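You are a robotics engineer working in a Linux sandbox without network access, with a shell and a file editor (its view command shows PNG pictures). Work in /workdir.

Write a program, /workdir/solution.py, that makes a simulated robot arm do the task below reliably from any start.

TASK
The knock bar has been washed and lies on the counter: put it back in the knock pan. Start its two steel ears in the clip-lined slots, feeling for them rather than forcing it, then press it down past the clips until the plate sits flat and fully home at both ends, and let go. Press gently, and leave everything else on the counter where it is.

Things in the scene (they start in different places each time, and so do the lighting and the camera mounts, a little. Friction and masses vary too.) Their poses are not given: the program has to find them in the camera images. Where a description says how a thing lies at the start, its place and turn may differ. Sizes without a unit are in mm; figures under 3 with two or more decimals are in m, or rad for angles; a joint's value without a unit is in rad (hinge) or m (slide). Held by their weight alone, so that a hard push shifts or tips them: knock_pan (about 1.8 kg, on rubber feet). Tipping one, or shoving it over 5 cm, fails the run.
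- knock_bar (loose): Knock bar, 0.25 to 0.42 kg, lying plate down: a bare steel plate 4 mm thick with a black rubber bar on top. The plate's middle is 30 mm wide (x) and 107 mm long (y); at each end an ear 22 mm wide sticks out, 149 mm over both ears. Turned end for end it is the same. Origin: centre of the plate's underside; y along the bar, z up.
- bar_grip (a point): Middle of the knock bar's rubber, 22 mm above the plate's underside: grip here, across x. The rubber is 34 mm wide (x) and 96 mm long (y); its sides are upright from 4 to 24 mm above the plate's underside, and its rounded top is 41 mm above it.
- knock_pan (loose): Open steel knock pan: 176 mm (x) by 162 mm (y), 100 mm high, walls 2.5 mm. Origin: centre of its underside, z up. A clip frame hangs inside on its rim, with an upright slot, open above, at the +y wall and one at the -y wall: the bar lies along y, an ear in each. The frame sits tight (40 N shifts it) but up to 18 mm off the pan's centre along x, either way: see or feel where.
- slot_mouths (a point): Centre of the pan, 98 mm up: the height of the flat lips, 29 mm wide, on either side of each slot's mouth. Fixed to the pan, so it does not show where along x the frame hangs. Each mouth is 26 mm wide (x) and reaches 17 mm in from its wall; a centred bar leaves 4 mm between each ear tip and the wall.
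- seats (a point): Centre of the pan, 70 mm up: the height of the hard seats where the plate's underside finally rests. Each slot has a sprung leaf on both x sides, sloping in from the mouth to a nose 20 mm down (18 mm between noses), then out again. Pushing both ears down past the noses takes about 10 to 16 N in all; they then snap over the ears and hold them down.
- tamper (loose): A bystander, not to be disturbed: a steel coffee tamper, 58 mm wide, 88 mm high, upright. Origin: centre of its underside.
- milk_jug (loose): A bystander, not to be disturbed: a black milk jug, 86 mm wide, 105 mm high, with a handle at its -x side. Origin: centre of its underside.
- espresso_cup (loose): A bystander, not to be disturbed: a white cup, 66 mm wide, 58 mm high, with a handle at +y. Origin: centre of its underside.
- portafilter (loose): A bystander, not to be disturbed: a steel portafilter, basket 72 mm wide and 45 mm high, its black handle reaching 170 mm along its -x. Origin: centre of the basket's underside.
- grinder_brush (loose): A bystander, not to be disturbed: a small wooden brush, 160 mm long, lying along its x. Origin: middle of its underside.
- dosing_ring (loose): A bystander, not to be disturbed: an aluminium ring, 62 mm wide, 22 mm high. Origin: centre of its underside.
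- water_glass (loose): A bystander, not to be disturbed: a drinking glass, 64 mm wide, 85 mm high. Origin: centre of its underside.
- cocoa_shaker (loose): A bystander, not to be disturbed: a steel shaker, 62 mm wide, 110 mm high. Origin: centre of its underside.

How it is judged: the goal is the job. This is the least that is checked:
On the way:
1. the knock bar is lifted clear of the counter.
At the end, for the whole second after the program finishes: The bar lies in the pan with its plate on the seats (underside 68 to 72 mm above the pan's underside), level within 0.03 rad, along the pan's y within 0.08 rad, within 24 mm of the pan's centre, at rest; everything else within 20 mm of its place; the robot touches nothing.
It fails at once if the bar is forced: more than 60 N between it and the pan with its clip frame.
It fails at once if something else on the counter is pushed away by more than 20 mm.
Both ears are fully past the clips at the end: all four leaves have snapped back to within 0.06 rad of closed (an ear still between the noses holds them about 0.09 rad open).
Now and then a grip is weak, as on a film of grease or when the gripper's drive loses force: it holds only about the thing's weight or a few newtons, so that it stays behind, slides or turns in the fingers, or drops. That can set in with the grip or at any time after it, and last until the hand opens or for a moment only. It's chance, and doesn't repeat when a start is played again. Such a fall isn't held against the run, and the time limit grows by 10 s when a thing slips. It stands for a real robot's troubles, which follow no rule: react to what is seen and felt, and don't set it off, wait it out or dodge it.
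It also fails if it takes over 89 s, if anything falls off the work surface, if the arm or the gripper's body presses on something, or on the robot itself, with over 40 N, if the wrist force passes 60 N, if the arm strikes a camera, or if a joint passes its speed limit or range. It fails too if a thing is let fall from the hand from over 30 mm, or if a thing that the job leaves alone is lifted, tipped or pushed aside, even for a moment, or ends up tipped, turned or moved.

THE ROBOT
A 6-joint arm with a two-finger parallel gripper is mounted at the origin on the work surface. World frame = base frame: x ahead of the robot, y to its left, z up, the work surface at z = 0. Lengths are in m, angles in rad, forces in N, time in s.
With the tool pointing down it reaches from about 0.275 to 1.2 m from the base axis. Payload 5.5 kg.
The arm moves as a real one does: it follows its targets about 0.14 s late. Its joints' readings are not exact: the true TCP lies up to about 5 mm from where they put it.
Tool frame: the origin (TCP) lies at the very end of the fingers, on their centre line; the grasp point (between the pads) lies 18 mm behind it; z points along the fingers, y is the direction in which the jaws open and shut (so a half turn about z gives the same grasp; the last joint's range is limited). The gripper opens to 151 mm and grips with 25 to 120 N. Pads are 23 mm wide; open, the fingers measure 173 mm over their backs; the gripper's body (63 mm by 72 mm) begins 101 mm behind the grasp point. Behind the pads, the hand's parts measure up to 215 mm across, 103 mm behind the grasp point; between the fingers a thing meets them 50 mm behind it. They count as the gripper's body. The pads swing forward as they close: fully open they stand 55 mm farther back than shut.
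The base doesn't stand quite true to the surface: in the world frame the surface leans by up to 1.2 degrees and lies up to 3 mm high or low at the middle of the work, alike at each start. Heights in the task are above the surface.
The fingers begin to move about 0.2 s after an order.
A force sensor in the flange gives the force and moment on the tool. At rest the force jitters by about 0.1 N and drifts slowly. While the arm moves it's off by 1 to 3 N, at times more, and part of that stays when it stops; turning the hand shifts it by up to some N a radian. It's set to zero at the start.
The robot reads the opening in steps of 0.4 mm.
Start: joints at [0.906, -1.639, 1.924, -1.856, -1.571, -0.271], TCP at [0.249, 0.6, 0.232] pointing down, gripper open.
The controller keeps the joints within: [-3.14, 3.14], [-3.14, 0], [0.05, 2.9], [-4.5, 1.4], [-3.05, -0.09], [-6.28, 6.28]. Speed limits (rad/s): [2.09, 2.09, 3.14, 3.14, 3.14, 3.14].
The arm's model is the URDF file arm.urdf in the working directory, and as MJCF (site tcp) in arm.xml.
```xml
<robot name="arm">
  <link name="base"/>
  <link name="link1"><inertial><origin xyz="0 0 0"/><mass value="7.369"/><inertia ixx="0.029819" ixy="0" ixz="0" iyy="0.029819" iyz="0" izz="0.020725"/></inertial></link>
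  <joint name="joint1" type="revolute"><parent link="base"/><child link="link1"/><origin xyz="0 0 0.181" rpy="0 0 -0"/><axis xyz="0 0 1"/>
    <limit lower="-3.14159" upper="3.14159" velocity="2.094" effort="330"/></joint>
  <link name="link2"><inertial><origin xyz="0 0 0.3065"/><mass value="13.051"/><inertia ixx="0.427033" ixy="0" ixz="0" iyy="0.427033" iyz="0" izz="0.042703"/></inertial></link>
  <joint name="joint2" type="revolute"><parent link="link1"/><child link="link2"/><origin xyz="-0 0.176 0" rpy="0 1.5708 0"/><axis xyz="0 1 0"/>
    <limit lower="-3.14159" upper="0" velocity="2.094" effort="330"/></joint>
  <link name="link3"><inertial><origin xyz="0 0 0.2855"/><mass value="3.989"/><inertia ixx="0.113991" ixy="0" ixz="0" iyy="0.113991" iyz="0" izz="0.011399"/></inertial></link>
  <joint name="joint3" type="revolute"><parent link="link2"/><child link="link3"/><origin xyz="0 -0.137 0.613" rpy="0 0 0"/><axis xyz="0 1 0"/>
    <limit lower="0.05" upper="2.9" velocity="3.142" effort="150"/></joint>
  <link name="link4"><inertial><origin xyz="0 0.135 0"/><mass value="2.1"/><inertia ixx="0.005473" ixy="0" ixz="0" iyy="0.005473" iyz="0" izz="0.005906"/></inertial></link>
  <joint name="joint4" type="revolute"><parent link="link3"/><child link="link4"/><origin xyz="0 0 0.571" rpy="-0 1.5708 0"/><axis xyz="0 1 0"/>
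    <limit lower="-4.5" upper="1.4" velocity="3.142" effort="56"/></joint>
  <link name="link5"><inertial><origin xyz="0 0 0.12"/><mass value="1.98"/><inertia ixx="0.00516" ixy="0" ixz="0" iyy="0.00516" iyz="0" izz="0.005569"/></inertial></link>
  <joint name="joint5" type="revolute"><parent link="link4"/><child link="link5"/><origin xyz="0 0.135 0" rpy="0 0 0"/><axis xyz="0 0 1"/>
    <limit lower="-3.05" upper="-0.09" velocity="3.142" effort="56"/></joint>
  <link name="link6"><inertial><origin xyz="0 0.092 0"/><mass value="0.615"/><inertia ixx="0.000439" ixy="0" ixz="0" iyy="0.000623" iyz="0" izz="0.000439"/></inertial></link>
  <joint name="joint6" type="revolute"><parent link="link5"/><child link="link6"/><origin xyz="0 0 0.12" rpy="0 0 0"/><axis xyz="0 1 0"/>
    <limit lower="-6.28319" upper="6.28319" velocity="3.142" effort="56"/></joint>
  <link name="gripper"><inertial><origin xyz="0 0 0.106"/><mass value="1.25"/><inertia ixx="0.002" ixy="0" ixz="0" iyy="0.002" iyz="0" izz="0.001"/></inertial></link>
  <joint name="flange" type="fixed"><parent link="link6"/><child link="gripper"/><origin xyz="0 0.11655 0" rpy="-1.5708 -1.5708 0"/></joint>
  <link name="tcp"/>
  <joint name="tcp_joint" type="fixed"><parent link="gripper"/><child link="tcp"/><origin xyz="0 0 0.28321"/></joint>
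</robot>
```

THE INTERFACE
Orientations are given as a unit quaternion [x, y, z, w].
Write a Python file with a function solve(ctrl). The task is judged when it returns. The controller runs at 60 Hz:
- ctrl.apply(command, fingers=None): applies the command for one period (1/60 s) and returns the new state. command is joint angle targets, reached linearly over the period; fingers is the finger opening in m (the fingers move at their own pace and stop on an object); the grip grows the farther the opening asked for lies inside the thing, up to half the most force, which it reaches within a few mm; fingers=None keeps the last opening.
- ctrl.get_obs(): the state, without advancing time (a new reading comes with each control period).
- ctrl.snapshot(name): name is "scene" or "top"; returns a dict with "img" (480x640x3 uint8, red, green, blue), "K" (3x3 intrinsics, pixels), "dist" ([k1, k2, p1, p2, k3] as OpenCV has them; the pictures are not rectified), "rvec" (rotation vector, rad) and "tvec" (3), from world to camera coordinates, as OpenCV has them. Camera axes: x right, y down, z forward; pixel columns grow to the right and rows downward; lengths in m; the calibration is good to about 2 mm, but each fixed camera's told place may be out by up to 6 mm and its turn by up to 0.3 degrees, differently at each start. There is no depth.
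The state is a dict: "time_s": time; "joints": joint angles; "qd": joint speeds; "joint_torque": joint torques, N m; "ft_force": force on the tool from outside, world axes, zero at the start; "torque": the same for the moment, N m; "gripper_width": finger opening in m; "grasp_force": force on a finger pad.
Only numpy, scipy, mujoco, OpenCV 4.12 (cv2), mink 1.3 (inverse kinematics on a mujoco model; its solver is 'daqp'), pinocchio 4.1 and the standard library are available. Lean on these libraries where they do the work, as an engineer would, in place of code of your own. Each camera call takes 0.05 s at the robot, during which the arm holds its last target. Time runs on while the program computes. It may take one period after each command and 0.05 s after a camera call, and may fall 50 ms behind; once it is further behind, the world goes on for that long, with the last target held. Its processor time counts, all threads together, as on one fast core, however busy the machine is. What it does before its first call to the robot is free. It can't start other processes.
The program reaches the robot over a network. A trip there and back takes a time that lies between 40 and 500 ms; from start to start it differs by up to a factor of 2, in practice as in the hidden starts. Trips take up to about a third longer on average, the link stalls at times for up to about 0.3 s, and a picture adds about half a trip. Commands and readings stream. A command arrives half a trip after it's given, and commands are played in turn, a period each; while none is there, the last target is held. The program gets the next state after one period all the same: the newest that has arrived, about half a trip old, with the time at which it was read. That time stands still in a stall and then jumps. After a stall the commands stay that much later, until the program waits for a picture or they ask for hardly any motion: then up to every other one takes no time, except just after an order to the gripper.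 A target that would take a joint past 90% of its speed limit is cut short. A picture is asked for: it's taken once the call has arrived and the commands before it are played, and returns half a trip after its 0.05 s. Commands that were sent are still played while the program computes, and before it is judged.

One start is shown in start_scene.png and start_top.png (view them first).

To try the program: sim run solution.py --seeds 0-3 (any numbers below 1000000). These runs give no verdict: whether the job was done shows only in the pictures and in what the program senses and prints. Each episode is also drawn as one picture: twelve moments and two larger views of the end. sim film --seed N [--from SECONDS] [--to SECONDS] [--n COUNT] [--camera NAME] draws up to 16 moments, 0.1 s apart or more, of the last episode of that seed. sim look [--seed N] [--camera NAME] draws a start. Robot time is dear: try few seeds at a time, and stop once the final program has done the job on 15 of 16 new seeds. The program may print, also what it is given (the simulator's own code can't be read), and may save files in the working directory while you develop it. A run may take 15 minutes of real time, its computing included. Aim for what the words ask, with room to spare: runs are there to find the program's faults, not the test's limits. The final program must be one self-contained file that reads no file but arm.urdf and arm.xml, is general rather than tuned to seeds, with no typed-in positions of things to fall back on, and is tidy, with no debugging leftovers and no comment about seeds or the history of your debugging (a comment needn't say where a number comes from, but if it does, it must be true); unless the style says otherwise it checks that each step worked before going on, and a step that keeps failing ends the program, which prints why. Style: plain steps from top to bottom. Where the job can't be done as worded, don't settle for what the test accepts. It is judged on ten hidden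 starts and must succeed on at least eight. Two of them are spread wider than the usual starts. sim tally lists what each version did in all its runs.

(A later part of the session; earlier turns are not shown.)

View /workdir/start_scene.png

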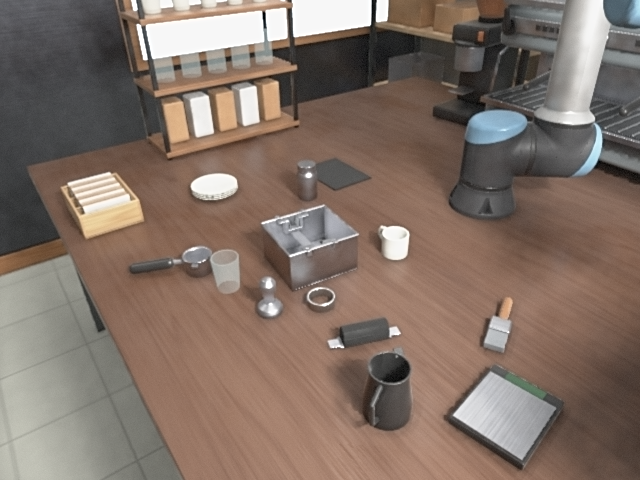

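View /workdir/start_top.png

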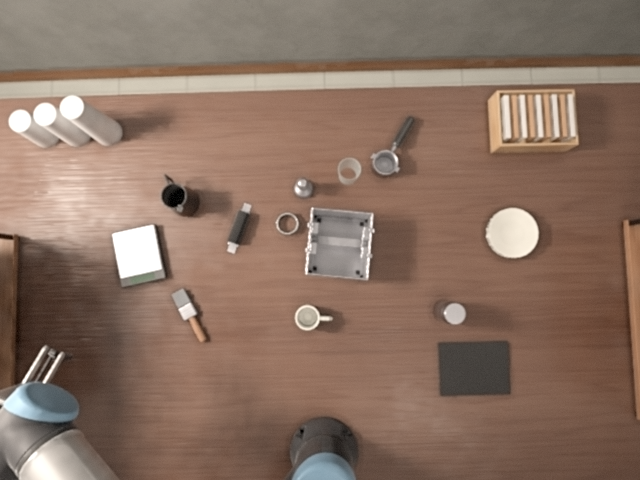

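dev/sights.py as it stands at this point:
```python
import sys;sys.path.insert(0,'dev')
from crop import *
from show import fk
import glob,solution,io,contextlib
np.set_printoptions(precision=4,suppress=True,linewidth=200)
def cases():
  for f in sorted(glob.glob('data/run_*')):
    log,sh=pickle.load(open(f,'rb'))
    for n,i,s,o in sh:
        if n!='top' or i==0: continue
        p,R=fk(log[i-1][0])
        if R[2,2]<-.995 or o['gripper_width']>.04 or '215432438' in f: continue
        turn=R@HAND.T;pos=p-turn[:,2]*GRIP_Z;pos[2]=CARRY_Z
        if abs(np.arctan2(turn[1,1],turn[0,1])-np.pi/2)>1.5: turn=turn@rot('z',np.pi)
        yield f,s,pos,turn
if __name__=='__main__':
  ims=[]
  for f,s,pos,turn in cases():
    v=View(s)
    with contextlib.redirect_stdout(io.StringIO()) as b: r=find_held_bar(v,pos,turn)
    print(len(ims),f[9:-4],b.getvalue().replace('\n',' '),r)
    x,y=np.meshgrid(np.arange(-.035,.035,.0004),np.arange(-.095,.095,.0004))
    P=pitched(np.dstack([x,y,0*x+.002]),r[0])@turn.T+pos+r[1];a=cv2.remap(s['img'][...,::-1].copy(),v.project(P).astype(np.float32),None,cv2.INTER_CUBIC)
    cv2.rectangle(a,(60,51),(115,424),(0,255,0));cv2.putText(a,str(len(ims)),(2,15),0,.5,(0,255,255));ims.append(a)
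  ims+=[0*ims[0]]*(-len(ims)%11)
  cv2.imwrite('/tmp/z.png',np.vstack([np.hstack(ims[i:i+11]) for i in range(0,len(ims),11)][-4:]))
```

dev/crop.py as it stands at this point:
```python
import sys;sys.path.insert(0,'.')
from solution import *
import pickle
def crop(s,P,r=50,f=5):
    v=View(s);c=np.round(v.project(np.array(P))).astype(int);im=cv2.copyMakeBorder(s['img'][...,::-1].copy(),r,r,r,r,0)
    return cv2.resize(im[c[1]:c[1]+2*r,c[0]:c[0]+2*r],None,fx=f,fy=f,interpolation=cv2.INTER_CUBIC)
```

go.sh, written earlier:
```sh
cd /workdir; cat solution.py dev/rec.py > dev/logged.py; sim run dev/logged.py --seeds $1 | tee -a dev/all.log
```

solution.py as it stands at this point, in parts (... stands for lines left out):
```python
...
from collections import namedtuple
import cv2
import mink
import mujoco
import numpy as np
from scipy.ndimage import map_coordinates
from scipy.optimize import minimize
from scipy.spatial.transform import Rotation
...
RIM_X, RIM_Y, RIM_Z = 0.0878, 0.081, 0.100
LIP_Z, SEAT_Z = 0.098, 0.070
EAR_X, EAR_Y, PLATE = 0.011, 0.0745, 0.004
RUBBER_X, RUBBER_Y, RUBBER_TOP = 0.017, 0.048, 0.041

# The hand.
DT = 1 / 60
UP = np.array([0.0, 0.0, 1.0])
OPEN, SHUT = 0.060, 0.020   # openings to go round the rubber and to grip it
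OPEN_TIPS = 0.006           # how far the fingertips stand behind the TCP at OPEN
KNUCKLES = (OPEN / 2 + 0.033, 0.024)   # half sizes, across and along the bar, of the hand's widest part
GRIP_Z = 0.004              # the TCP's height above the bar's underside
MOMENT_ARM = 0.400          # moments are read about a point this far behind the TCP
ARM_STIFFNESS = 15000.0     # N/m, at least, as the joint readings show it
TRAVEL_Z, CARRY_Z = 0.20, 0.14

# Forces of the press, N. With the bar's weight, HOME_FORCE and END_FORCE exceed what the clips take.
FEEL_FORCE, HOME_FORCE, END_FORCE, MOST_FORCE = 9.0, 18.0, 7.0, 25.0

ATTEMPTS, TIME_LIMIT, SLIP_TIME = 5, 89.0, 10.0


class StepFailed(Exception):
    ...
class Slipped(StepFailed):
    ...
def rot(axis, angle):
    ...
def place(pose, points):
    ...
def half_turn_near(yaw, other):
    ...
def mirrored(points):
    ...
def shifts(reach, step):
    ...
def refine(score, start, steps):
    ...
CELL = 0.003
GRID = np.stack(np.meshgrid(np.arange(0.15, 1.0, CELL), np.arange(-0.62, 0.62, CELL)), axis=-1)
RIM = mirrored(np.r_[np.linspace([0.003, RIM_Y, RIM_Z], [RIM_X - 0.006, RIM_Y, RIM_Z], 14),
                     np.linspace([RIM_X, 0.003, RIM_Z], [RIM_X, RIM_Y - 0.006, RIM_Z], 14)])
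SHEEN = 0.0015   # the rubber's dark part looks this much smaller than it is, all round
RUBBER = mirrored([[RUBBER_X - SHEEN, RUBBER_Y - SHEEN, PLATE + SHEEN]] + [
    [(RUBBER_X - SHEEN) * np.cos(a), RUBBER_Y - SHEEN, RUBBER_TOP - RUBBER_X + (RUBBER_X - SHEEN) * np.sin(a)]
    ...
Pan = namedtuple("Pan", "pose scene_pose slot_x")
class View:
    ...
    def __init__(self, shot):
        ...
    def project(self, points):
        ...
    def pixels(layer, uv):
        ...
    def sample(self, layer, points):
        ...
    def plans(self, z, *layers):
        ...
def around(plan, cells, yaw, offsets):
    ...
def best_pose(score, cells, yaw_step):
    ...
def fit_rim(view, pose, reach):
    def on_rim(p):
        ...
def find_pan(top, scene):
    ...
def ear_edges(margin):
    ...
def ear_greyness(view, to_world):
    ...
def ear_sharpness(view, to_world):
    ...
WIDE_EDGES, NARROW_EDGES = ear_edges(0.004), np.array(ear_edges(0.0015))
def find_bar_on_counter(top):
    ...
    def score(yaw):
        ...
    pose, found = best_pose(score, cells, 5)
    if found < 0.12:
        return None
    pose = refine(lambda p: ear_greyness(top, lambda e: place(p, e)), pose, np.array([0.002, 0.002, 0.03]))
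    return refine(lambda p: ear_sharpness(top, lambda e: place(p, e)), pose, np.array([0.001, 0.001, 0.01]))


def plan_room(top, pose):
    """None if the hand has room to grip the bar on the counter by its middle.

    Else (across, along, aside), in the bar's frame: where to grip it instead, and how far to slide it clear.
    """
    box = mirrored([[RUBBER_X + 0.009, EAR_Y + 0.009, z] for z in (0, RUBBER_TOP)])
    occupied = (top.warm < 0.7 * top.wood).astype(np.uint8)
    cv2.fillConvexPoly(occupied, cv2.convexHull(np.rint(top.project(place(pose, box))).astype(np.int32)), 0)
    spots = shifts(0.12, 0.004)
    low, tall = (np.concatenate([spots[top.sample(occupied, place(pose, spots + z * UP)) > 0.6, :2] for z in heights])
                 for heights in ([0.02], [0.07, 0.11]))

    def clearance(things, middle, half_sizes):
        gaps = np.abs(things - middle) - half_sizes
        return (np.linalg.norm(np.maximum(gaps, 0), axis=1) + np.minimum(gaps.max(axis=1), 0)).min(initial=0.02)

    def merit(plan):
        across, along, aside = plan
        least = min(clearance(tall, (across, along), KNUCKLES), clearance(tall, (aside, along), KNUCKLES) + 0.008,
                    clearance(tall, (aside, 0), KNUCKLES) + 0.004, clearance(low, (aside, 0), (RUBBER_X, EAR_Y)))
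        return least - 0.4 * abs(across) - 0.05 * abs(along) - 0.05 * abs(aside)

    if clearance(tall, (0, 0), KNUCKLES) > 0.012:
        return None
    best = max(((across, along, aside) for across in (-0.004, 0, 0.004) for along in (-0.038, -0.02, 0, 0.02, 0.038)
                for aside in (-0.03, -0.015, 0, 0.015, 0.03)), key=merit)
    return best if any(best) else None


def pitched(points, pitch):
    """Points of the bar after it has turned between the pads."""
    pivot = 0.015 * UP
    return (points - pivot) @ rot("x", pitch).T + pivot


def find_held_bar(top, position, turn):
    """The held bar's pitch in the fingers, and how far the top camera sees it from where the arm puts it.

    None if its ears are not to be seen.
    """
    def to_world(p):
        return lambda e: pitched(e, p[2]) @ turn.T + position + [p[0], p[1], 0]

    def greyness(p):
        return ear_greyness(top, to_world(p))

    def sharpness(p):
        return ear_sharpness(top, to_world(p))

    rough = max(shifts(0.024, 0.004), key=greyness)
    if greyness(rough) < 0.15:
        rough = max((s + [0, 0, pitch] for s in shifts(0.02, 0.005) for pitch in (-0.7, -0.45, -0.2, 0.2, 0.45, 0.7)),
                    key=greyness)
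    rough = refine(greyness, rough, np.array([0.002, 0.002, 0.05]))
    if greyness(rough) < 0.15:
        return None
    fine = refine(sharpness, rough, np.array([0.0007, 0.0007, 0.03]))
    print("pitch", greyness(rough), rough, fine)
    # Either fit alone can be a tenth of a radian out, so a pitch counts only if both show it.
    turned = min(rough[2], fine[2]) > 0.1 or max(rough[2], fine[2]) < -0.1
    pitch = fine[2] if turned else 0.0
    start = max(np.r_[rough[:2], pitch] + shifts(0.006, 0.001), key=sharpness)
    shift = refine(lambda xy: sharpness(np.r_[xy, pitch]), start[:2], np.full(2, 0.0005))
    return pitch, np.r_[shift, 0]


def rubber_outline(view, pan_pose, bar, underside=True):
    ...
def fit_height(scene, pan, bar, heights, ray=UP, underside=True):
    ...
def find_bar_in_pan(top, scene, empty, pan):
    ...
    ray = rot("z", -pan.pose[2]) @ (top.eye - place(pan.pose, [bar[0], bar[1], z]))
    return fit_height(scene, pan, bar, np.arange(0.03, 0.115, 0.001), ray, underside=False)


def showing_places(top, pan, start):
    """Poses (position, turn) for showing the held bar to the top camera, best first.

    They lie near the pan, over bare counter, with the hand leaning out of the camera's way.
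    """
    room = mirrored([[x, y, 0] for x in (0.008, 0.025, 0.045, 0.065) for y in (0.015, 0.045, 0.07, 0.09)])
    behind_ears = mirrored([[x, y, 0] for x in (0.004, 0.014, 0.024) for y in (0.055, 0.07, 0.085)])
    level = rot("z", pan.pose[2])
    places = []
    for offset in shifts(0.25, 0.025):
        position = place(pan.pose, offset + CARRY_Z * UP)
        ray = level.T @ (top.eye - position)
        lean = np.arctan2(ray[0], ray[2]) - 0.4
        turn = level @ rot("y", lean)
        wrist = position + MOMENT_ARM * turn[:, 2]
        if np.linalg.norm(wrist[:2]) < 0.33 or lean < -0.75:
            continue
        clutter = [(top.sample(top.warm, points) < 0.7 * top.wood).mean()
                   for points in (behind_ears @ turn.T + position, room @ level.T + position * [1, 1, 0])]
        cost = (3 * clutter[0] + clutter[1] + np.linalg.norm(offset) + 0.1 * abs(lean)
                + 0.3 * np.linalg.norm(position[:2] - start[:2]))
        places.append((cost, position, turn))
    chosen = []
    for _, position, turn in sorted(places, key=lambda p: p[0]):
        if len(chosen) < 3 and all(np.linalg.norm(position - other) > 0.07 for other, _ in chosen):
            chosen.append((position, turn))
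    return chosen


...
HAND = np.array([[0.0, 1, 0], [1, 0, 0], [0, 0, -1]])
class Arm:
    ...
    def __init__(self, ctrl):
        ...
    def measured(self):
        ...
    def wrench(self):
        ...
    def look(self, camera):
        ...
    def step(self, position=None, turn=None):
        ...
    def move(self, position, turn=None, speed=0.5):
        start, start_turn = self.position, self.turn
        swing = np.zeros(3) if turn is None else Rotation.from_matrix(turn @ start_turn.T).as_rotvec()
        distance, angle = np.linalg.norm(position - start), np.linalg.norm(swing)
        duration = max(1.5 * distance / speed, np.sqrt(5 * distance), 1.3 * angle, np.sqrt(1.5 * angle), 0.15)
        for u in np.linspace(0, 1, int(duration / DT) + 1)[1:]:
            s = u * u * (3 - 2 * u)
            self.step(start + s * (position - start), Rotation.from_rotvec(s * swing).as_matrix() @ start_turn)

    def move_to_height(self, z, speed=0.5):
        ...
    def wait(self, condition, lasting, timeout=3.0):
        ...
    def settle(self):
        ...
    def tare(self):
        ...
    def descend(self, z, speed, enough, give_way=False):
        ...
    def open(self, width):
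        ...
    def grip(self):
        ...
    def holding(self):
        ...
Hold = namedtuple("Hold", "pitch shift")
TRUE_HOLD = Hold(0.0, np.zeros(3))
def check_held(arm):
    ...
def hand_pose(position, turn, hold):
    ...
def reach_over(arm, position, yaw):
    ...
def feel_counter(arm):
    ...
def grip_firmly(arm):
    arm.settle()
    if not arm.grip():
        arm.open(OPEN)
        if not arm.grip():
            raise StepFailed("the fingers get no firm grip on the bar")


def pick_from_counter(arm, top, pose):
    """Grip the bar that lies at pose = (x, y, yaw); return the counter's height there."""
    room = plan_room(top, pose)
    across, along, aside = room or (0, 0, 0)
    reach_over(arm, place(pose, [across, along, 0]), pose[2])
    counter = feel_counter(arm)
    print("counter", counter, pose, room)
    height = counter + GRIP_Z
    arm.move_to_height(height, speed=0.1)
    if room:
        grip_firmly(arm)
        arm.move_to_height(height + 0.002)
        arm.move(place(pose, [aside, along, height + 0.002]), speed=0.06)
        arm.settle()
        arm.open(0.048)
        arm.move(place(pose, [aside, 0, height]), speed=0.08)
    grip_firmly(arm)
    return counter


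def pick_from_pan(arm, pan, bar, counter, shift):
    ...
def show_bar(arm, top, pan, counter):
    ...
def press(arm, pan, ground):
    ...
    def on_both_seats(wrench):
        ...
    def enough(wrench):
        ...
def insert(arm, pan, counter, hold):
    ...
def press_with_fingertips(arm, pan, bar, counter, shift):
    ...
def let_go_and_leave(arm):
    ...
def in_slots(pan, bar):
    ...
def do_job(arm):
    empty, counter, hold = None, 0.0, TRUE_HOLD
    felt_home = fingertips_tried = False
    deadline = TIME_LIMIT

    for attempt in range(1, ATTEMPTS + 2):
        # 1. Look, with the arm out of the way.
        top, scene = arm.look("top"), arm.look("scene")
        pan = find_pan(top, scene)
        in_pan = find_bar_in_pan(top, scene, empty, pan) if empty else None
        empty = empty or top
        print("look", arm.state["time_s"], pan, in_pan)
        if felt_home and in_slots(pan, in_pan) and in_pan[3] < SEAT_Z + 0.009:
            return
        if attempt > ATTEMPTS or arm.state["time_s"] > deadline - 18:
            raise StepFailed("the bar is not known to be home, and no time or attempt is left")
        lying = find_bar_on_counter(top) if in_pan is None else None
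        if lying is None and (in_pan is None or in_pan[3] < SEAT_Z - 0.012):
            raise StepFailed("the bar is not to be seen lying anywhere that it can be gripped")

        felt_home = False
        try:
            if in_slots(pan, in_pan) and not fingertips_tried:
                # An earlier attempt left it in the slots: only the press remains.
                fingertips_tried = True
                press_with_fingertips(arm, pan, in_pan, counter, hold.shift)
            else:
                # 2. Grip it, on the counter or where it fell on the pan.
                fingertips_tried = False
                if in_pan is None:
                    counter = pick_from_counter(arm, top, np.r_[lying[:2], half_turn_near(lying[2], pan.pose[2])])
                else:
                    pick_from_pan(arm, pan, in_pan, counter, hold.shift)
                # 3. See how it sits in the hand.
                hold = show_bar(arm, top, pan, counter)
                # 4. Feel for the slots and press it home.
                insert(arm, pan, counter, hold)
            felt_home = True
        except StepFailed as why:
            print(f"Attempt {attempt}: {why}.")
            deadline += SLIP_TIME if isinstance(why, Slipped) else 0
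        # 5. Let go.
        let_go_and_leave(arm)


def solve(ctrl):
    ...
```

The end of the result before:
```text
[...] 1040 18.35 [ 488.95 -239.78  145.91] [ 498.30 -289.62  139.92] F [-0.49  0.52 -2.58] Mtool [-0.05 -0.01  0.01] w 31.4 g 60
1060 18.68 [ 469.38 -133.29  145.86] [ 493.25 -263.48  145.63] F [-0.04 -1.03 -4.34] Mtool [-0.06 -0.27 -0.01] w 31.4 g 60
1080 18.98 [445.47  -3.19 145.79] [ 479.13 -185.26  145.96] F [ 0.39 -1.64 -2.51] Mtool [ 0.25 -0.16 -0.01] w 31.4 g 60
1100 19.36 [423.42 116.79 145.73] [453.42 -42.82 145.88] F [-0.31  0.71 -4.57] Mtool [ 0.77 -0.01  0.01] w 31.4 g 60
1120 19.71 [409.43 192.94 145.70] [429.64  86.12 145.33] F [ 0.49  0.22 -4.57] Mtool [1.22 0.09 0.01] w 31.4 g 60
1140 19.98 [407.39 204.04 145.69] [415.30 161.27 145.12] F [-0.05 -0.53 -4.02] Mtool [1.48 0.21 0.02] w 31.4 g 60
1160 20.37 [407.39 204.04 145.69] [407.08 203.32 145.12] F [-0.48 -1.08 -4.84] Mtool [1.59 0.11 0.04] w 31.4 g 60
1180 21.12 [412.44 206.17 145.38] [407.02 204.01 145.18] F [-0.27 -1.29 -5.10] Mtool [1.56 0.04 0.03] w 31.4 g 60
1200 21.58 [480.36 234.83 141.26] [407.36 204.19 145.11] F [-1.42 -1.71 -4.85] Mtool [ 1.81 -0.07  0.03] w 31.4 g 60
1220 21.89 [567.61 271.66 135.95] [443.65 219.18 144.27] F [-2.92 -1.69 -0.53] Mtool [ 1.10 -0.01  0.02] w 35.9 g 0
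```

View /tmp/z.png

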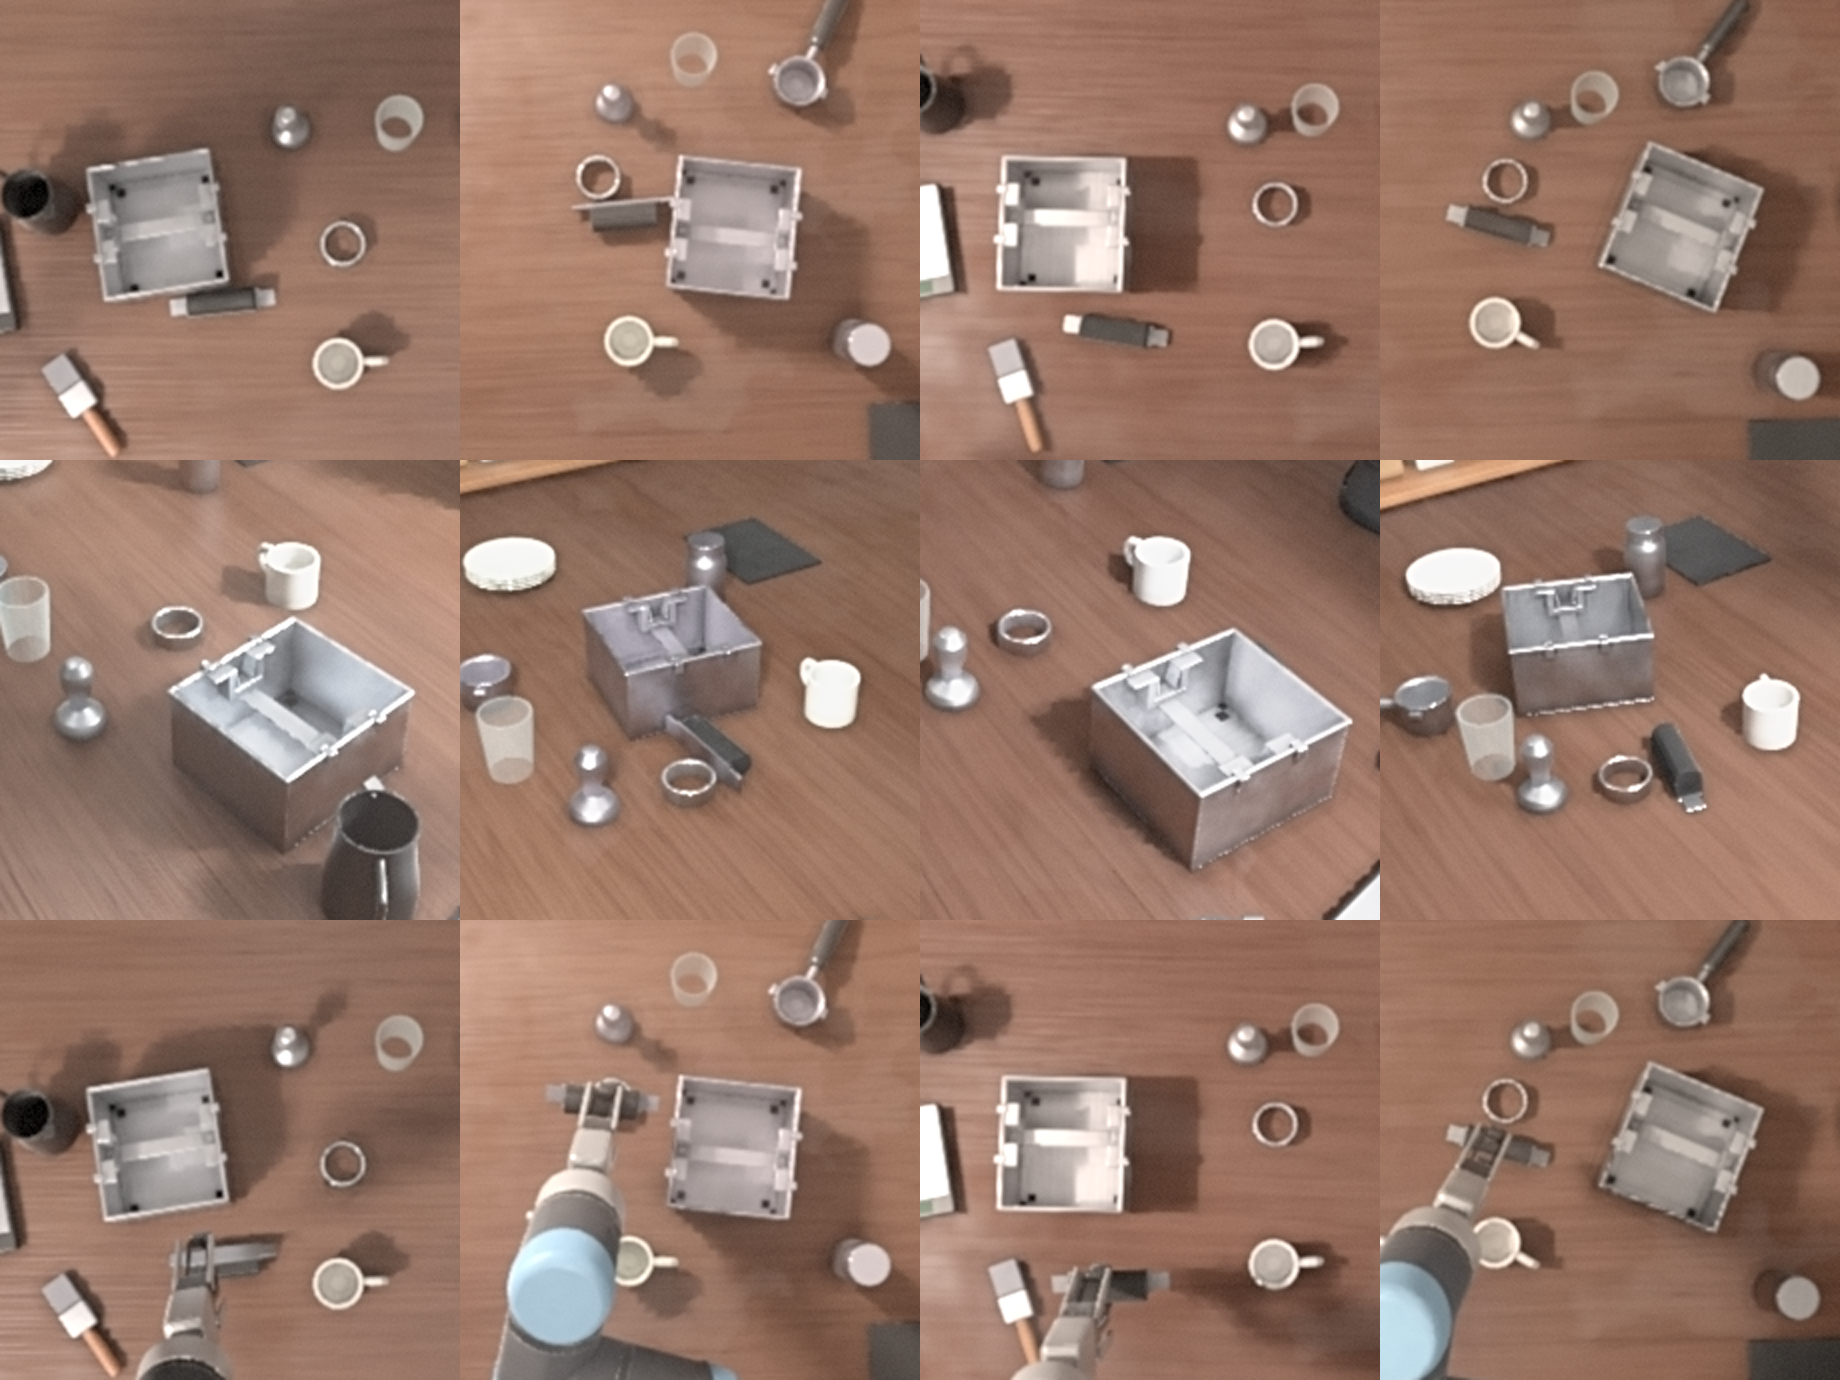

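```bash
cd /workdir; python3 - <<'E'
import pickle,numpy as np,glob
for f in sorted(glob.glob('data/run_*'))[-12:]:
    log,sh=pickle.load(open(f,'rb'));q=np.array([l[0] for l in log]);v=np.abs(np.diff(q,axis=0))*60/[2.09,2.09,3.14,3.14,3.14,3.14]
    print(f,v.max(0).round(2),log[v.max(1).argmax()][2]['time_s'],q[:,5].min().round(1),q[:,5].max().round(1))
E
python3 dev/sights.py | tail -n 12
```

View /tmp/z.png

```text
data/run_216761574.pkl [0.5  0.42 0.28 0.17 0.22 0.56] 39.1833 -2.6 -0.3
data/run_216785613.pkl [0.5  0.43 0.29 0.25 0.14 0.55] 13.6333 -1.7 -0.3
data/run_217540101.pkl [0.66 0.26 0.12 0.18 0.   0.81] 2.4 -4.4 -0.3
data/run_217946617.pkl [0.67 0.27 0.14 0.18 0.16 0.43] 2.1417 -2.2 -0.0
data/run_218458319.pkl [0.64 0.36 0.23 0.21 0.29 0.79] 2.4167 -4.4 -0.2
data/run_218803669.pkl [0.67 0.27 0.14 0.42 0.16 0.43] 2.1417 -2.2 -0.3
data/run_218924887.pkl [0.55 0.46 0.29 0.23 0.09 0.49] 2.0333 -2.4 -0.3
data/run_219017746.pkl [0.55 0.28 0.24 0.43 0.13 0.36] 66.4917 -1.8 -0.3
data/run_219018317.pkl [0.9  0.36 0.19 0.42 0.44 0.61] 21.6333 -2.2 -0.1
data/run_219077239.pkl [0.55 0.21 0.16 0.36 0.11 0.42] 20.8167 -2.0 -0.2
data/run_219139445.pkl [0.56 0.36 0.24 0.36 0.18 0.5 ] 18.1917 -2.3 -0.3
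data/run_219169450.pkl [0.64 0.47 0.27 0.29 0.11 0.47] 2.2667 -2.2 -0.3
18 218803669 pitch 0.40393290842985263 [-0.0003  0.0002 -0.0267] [-0.0023  0.0012 -0.0047]  (0.0, array([-0.0023,  0.0011,  0.0000]))
19 218803669 pitch 0.35015486516650957 [-0.0013  0.0052 -0.0868] [-0.0012  0.0007  0.0379]  (0.0, array([-0.0021,  0.0014,  0.0000]))
20 218924887 pitch 0.2533465043142783 [-0.0075 -0.0181 -0.2319] [-0.0094 -0.0233 -0.1813]  (np.float64(-0.1813319212750678), array([-0.0094, -0.0233,  0.0000]))
21 219017746 pitch 0.3343135219351988 [ 0.0012 -0.0065  0.4352] [ 0.0026 -0.0111  0.4127]  (np.float64(0.4127417983928563), array([ 0.0026, -0.0111,  0.0000]))
22 219017746 pitch 0.32075466910329725 [ 0.0048  0.0012 -0.1099] [ 0.0009  0.0007 -0.0210]  (0.0, array([0.0011, 0.0001, 0.0000]))
23 219018317 pitch 0.18528891738434633 [-0.0070  0.0039 -0.6842] [-0.0064  0.0033 -0.6449]  (np.float64(-0.6449189754482002), array([-0.0063,  0.0033,  0.0000]))
24 219018317 pitch 0.4130553654874282 [ 0.0020 -0.0003 -0.0333] [ 0.0010  0.0002 -0.0146]  (0.0, array([0.0011, 0.0001, 0.0000]))
25 219077239 pitch 0.39871737309353705 [-0.0056  0.0065  0.0363] [-0.0062  0.0076  0.0108]  (0.0, array([-0.0062,  0.0079,  0.0000]))
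26 219139445 pitch 0.4648359664159418 [-0.0061  0.0044  0.0015] [-0.0074  0.0043  0.0112]  (0.0, array([-0.0073,  0.0045,  0.0000]))
27 219139445 pitch 0.40254934558527194 [-0.0058  0.0008 -0.0346] [-0.0073 -0.0003  0.0118]  (0.0, array([-0.0073, -0.0002,  0.0000]))
28 219169450 pitch 0.42179204171064577 [-0.0037 -0.0056  0.1681] [-0.0050 -0.0045  0.1236]  (np.float64(0.12356414381678688), array([-0.0050, -0.0045,  0.0000]))
29 219169450 pitch 0.401645319619953 [-0.0085  0.0008  0.0163] [-0.0063  0.0029 -0.0666]  (0.0, array([-0.0046,  0.0015,  0.0000]))
```

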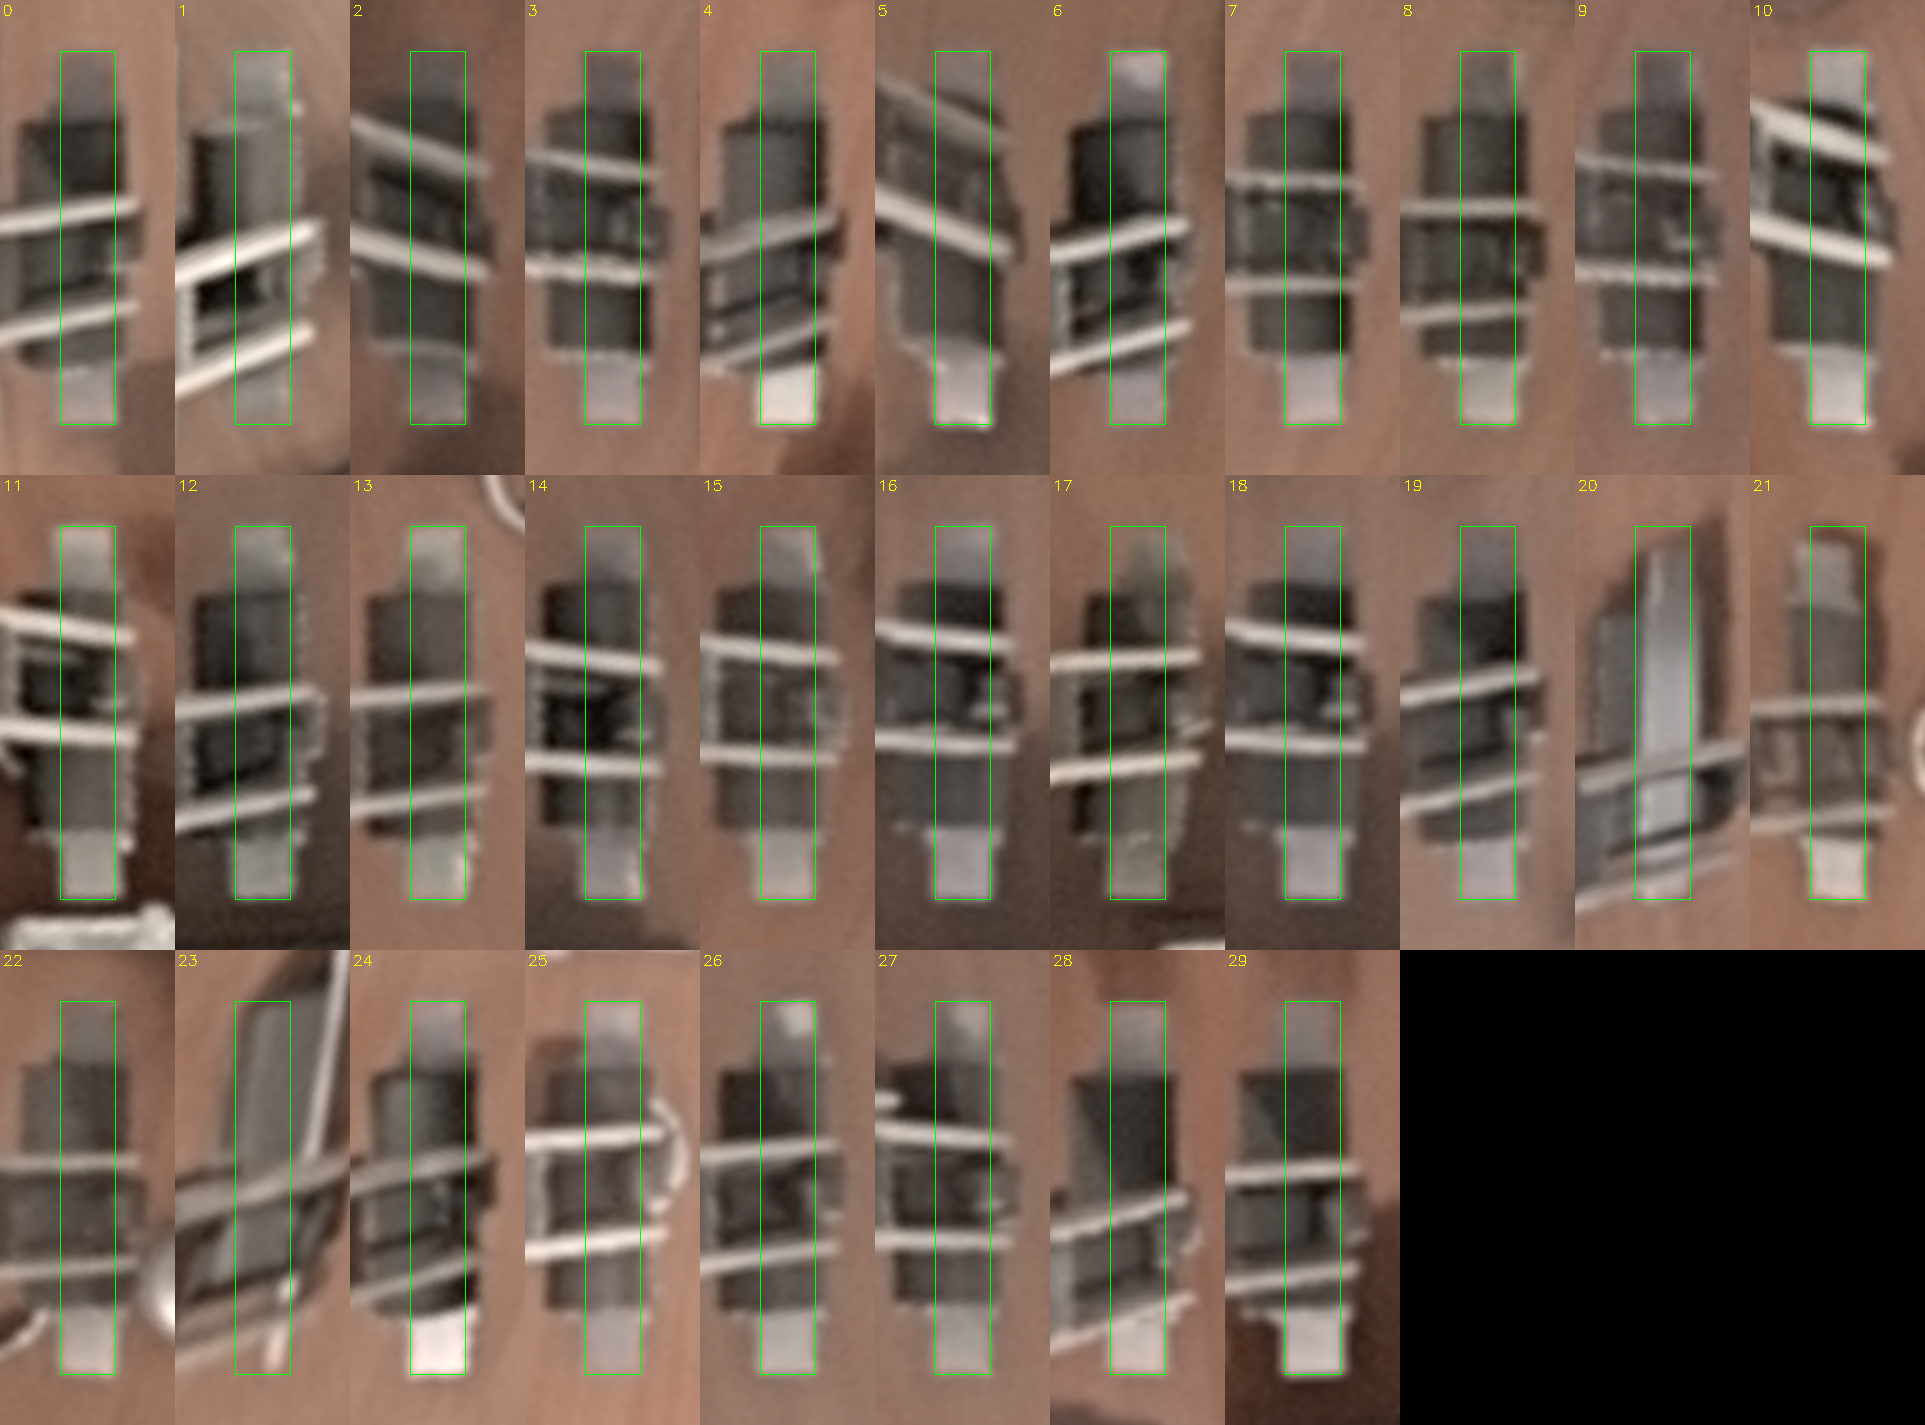

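```bash
cd /workdir; python3 - <<'E'
s=open('solution.py').read()
def rep(a,b):
    global s
    assert s.count(a)==1,(s.count(a),a)
    s=s.replace(a,b)
i,j=s.index('def plan_room'),s.index('def pitched')
s=s[:i]+'''def plan_room(top, scene, pan, pose):
    """None if the hand has room to grip the bar on the counter by its middle.

    Else (across, along, aside), in the bar's frame: where to grip it instead, and how far to move it clear.
    """
    box = mirrored([[RUBBER_X + 0.009, EAR_Y + 0.009, z] for z in (0, RUBBER_TOP)])
    in_top = (top.warm < 0.7 * top.wood).astype(np.uint8)
    cv2.fillConvexPoly(in_top, cv2.convexHull(np.rint(top.project(place(pose, box))).astype(np.int32)), 0)
    in_scene = cv2.dilate((cv2.blur(scene.warm, (3, 3)) < 0.75 * scene.wood).astype(np.uint8), np.ones((9, 9)))
    spots = shifts(0.12, 0.004)

    def things_at(z):
        points = place(pose, spots + z * UP)
        return spots[(top.sample(in_top, points) > 0.6)
                     & (scene.sample(in_scene, points + (pan.scene_pose - pan.pose) * [1, 1, 0]) > 0.5), :2]

    low, tall = things_at(0.02), np.concatenate([things_at(z) for z in (0.07, 0.09, 0.11)])

    def clearance(things, middle, half_sizes):
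        gaps = np.abs(things - middle) - half_sizes
        return (np.linalg.norm(np.maximum(gaps, 0), axis=1) + np.minimum(gaps.max(axis=1), 0)).min(initial=0.02)

    def hand_clearance(across, along):
        return min(clearance(tall, (across, along), KNUCKLES), clearance(low, (across, along), FINGERS))

    def least_clearance(plan):
        across, along, aside = plan
        last = aside + np.copysign(SQUARING_PUSH, aside)
        return min(hand_clearance(across, along), clearance(low, (last, 0), (RUBBER_X, EAR_Y)) + 0.005,
                   *(hand_clearance(*p) + 0.006 for p in ((aside, along), (aside, 0), (last, 0))))

    middle = hand_clearance(0, 0)
    if middle > 0.012:
        return None
    best = max(((across, along, aside) for across in (-0.004, 0, 0.004) for along in (-0.038, -0.02, 0.02, 0.038)
                for aside in (-0.025, -0.012, 0.012, 0.025)),
               key=lambda plan: least_clearance(plan) - np.abs(plan) @ [0.4, 0.05, 0.05])
    if max(middle, least_clearance(best)) < -0.006:
        raise StepFailed("the bar lies too close to something for the hand to reach it")
    return best if least_clearance(best) > middle + 0.003 else None


'''+s[j:]
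rep("KNUCKLES = (OPEN / 2 + 0.033, 0.024)   # half sizes, across and along the bar, of the hand's widest part\n","")
rep("TRAVEL_Z, CARRY_Z = 0.20, 0.14\n","""FINGERS = (OPEN / 2 + 0.011, 0.012)    # the open hand's half sizes, across and along the bar, low down
KNUCKLES = (OPEN / 2 + 0.033, 0.024)   # and where it is widest
SQUARING_PUSH = 0.012
TRAVEL_Z, CARRY_Z = 0.20, 0.14
JOINT_SPEEDS = 0.65 * np.array([2.09, 2.09, 3.14, 3.14, 3.14, 3.14])
""")
rep('''def pick_from_counter(arm, top, pose):
    """Grip the bar that lies at pose = (x, y, yaw); return the counter's height there."""
    room = plan_room(top, pose)
''','''def pick_from_counter(arm, pose, room):
    """Grip the bar at pose = (x, y, yaw), first moving it clear if room says so; return the counter's height."""
''')
rep('''        arm.move(place(pose, [aside, 0, height]), speed=0.08)
''','''        arm.move(place(pose, [aside, 0, height]), speed=0.08)
        # A grip near the end skews the bar; a push with the flat of a pad squares it again.
        arm.move(place(pose, [aside + np.copysign(SQUARING_PUSH, aside), 0, height]), speed=0.03)
''')
rep('''        if lying is None and (in_pan is None or in_pan[3] < SEAT_Z - 0.012):
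''','''        if lying is not None:
            lying[2] = half_turn_near(lying[2], pan.pose[2])
            room = plan_room(top, scene, pan, lying)
        elif in_pan is None or in_pan[3] < SEAT_Z - 0.012:
''')
rep("pick_from_counter(arm, top, np.r_[lying[:2], half_turn_near(lying[2], pan.pose[2])])","pick_from_counter(arm, lying, room)")
rep('''        for u in np.linspace(0, 1, int(duration / DT) + 1)[1:]:
            s = u * u * (3 - 2 * u)
            self.step(start + s * (position - start), Rotation.from_rotvec(s * swing).as_matrix() @ start_turn)
''','''        u, pace = 0.0, 1.0
        while u < 1:
            u = min(u + pace * DT / duration, 1)
            s, before = u * u * (3 - 2 * u), self.target.q.copy()
            self.step(start + s * (position - start), Rotation.from_rotvec(s * swing).as_matrix() @ start_turn)
            share = (np.abs(self.target.q - before) / DT / JOINT_SPEEDS).max()
            pace = np.clip(pace / (share + 1e-9), 0.2, 1)
''')
rep("min(rough[2], fine[2]) > 0.1 or max(rough[2], fine[2]) < -0.1","min(rough[2], fine[2]) > 0.15 or max(rough[2], fine[2]) < -0.15")
rep('''    They lie near the pan, over bare counter, with the hand leaning out of the camera's way.
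''','''    They lie near the pan, with the hand leaning out of the camera's way, and over bare counter:
    there the ears stand out, and a bar that slips out (forward, along the fingers) can be gripped again.
''')
rep("room = mirrored([[x, y, 0] for x in (0.008, 0.025, 0.045, 0.065) for y in (0.015, 0.045, 0.07, 0.09)])",
    "room = np.array([[x, y, 0] for x in np.linspace(-0.05, 0.10, 13) for y in np.linspace(-0.08, 0.08, 11)])")
rep("cost = (3 * clutter[0] + clutter[1] +","cost = (3 * clutter[0] + 0.7 * np.sqrt(clutter[1]) +")
open('solution.py','w').write(s)
E
cat > dev/v5.py <<'E'
import sys;sys.path.insert(0,'dev')
from crop import *
import glob,time
np.set_printoptions(precision=3,suppress=True,linewidth=200)
for f in sorted(glob.glob('data/run_*')):
    log,sh=pickle.load(open(f,'rb'))
    for k in range(len(sh)-1):
        if sh[k][0]=='top' and sh[k+1][0]=='scene' and sh[k][1]==sh[k+1][1] and sh[k][3]['gripper_width']>.04 and sh[k][3]['time_s']<30:
            top,sc=View(sh[k][2]),View(sh[k+1][2]);pan=find_pan(top,sc);b=find_bar_on_counter(top)
            if b is None: continue
            t=time.process_time()
            try:r=plan_room(top,sc,pan,b)
            except StepFailed as e:r=e
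            t1=time.process_time();pl=showing_places(top,pan,b)
            print(f[9:-4],k,r,round(sc.wood,2),round(t1-t,2),round(time.process_time()-t1,2),(rot('z',-pan.pose[2])@(pl[0][0]-pan.pose))[:2])
E
python3 dev/v5.py
cat > dev/probe.py <<'E'

_press=press
state={'n':0}
def press(arm,pan,ground):
    arm.descend(ground+0.093,0.004,lambda w:w[2]>9,give_way=True)
    y=rot('z',pan.pose[2])[:,1];p0=arm.position.copy();out=[]
    for sg in (1,-1):
        arm.tare();d=0
        while d<0.009 and sg*(arm.wrench()[3:]@rot('z',pan.pose[2])[:,0])>-1.0 and -sg*arm.wrench()[:3]@y<2.5:
            d+=0.0015*DT;arm.step(p0+sg*d*y)
        out.append((arm.measured()[0]-arm.sag-p0)@y*1e3);arm.move(p0)
    print('WALLS',out);arm.tare()
    return _press(arm,pan,ground)
E
(cat solution.py dev/probe.py dev/rec.py) > dev/probed.py; sim run dev/probed.py --seeds 27-29 | grep -v "drawn\|printed"; bash dev/go.sh 103
```

```text
215361097 0 None 0.26 0.01 0.18 [-0.175  0.25 ]
215432438 0 None 0.22 0.01 0.16 [-0.025 -0.2  ]
215764138 0 None 0.28 0.01 0.18 [ 0.175 -0.025]
215772304 0 None 0.22 0.01 0.13 [-0.025 -0.2  ]
215780161 0 None 0.26 0.02 0.2 [-0.175  0.25 ]
215807057 0 None 0.26 0.02 0.18 [-0.2   0.05]
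216431713 0 None 0.29 0.02 0.21 [0.15 0.05]
216432794 0 (0, 0.02, -0.012) 0.24 0.11 0.17 [-0.025 -0.2  ]
216436766 0 None 0.27 0.02 0.23 [-0.  -0.2]
216444127 0 None 0.26 0.02 0.25 [-0.2   0.05]
216575201 0 None 0.26 0.01 0.2 [ 0.175 -0.05 ]
216586015 0 None 0.24 0.01 0.18 [-0.2    0.025]
216630058 0 None 0.27 0.01 0.17 [0.15  0.225]
216648250 0 None 0.28 0.01 0.22 [ 0.175 -0.025]
216648250 2 None 0.28 0.02 0.19 [ 0.175 -0.025]
216676621 0 (0, 0.038, -0.025) 0.22 0.06 0.23 [-0.05 -0.2 ]
216686084 0 None 0.26 0.01 0.16 [ 0.15 -0.05]
216761574 0 (-0.004, -0.038, -0.012) 0.24 0.07 0.17 [-0.    -0.175]
216785613 0 None 0.29 0.02 0.21 [-0.2  0.1]
217540101 0 (0.004, 0.038, 0.025) 0.25 0.04 0.16 [-0.125 -0.175]
217946617 0 None 0.23 0.01 0.14 [ 0.025 -0.2  ]
218458319 0 (0.004, 0.038, 0.025) 0.25 0.06 0.16 [-0.125 -0.175]
218803669 0 None 0.23 0.01 0.14 [ 0.025 -0.2  ]
218924887 0 None 0.22 0.01 0.16 [ 0.175 -0.05 ]
218924887 3 the bar lies too close to something for the hand to reach it 0.23 0.12 0.16 [ 0.175 -0.   ]
219017746 0 None 0.29 0.01 0.22 [ 0.175 -0.075]
219017746 3 the bar lies too close to something for the hand to reach it 0.29 0.06 0.25 [ 0.175 -0.075]
219018317 0 None 0.25 0.02 0.23 [ 0.025 -0.2  ]
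219018317 3 (0, 0.02, -0.025) 0.25 0.08 0.2 [-0.15   0.175]
219077239 0 None 0.29 0.02 0.21 [-0.025 -0.2  ]
219139445 0 None 0.24 0.01 0.17 [0.05  0.175]
219139445 3 None 0.24 0.01 0.18 [-0.  -0.2]
219169450 0 (0, 0.038, 0.025) 0.28 0.06 0.22 [ 0.175 -0.05 ]
219169450 3 (0, -0.038, -0.012) 0.28 0.11 0.23 [ 0.175 -0.   ]
seed 27: ran (56.2 s, 0.37 s of it while the program computed)
  peaks (forces smoothed over 0.04 s; joint_speed as a share of its limit): {'wrist_N': 24.45, 'joint_speed': 0.64}
    look 0.0 Pan(pose=array([ 0.6111,  0.3109, -0.1751]), scene_pose=array([ 0.615 ,  0.3234, -0.1799]), slot_x=np.float64(0.015500000000000035)) None
    counter 0.0021535702638862345 [ 0.4667 -0.2958 -0.2635] None
    pitch 0.39812723700237646 [ 0.0038  0.0003 -0.0354] [ 0.0043 -0.      0.0479]
    hover -0.001999999999999974
    WALLS [np.float64(6.597540409010288), np.float64(-1.7099308481958322)]
    seat 0.07051183431851003 [-8.1996 -0.7395 18.2837 -0.125   3.0726  0.0265]
    in pan 0.729437
    look 53.4583 Pan(pose=array([ 0.61  ,  0.3108, -0.1735]), scene_pose=array([ 0.614 ,  0.3236, -0.1759]), slot_x=np.float64(0.015750000000000035)) [ 0.0178 -0.0045 -0.0078  0.07  ]
    Done: the bar was felt to meet both seats, and is seen there.
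    data/run_219638349.pkl
seed 28: ran (59.0 s, 0.35 s of it while the program computed)
  peaks (forces smoothed over 0.04 s; joint_speed as a share of its limit): {'wrist_N': 25.95, 'joint_speed': 0.59}
    look 0.0 Pan(pose=array([ 0.5726, -0.146 , -0.4634]), scene_pose=array([ 0.5762, -0.1372, -0.4673]), slot_x=np.float64(0.01050000000000003)) None
    counter -0.0008858458996232107 [0.3776 0.2262 0.5774] None
    pitch 0.4312318790565222 [-0.0052 -0.0018 -0.0659] [-0.0072 -0.0015  0.0361]
    hover -0.0069999999999999785
    WALLS [np.float64(2.4491281093919772), np.float64(-5.827463443927911)]
    seat 0.07085210883393821 [-4.5733  2.9384 18.3343  1.3891  1.7446  0.1638]
    in pan 0.70872056
    look 56.0583 Pan(pose=array([ 0.5726, -0.146 , -0.4631]), scene_pose=array([ 0.5765, -0.1372, -0.4714]), slot_x=np.float64(0.01050000000000003)) [ 0.0128  0.0014 -0.0086  0.075 ]
    Done: the bar was felt to meet both seats, and is seen there.
    data/run_219645577.pkl
seed 29: ran (52.33 s, 0.35 s of it while the program computed)
  peaks (forces smoothed over 0.04 s; joint_speed as a share of its limit): {'wrist_N': 22.6, 'joint_speed': 0.49}
    look 0.0 Pan(pose=array([ 0.6113, -0.0989, -0.2306]), scene_pose=array([ 0.6173, -0.0975, -0.2398]), slot_x=np.float64(-0.009499999999999988)) None
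    counter -0.00041241652193441634 [ 0.4203  0.2485 -0.1593] None
    pitch 0.38791024939013874 [-0.0021  0.0021  0.0376] [-0.002   0.0014 -0.0029]
    hover -0.00899999999999998
    WALLS [np.float64(2.1207106114112775), np.float64(-6.170503884376421)]
    seat 0.06835893507717015 [-5.4123  2.3388 18.2848  0.8934  2.2838  0.0144]
    in pan 0.73493683
    look 49.7667 Pan(pose=array([ 0.6108, -0.0988, -0.2303]), scene_pose=array([ 0.6167, -0.0973, -0.2411]), slot_x=np.float64(-0.009499999999999988)) [-0.0083  0.001  -0.0123  0.07  ]
    Done: the bar was felt to meet both seats, and is seen there.
    data/run_219621799.pkl
3 run
seed 103: ran (49.78 s, 0.39 s of it while the program computed)
  peaks (forces smoothed over 0.04 s; joint_speed as a share of its limit): {'wrist_N': 22.4, 'joint_speed': 0.65}
  printed:
    look 0.0 Pan(pose=array([0.5578, 0.286 , 0.357 ]), scene_pose=array([0.5592, 0.2746, 0.3541]), slot_x=np.float64(-0.002249999999999981)) None
    counter 0.002153683635285503 [ 0.4293 -0.3158  1.8618] (-0.004, -0.038, -0.025)
    pitch 0.325773478550989 [-0.0008  0.0201 -0.0781] [-0.0023  0.0179  0.014 ]
    hover -0.002999999999999975
    seat 0.07006472465662662 [-6.2108 -1.6668 18.186  -0.4893  2.4863  0.0462]
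    in pan 0.80115944
    look 47.1833 Pan(pose=array([0.5574, 0.286 , 0.3606]), scene_pose=array([0.5589, 0.2746, 0.3549]), slot_x=np.float64(-0.001999999999999981)) [-0.0028 -0.0026  0.0285  0.069 ]
    Done: the bar was felt to meet both seats, and is seen there.
    data/run_219849858.pkl
seed 103 drawn, picture: /workdir/pics/film_40_103.png
1 run
```

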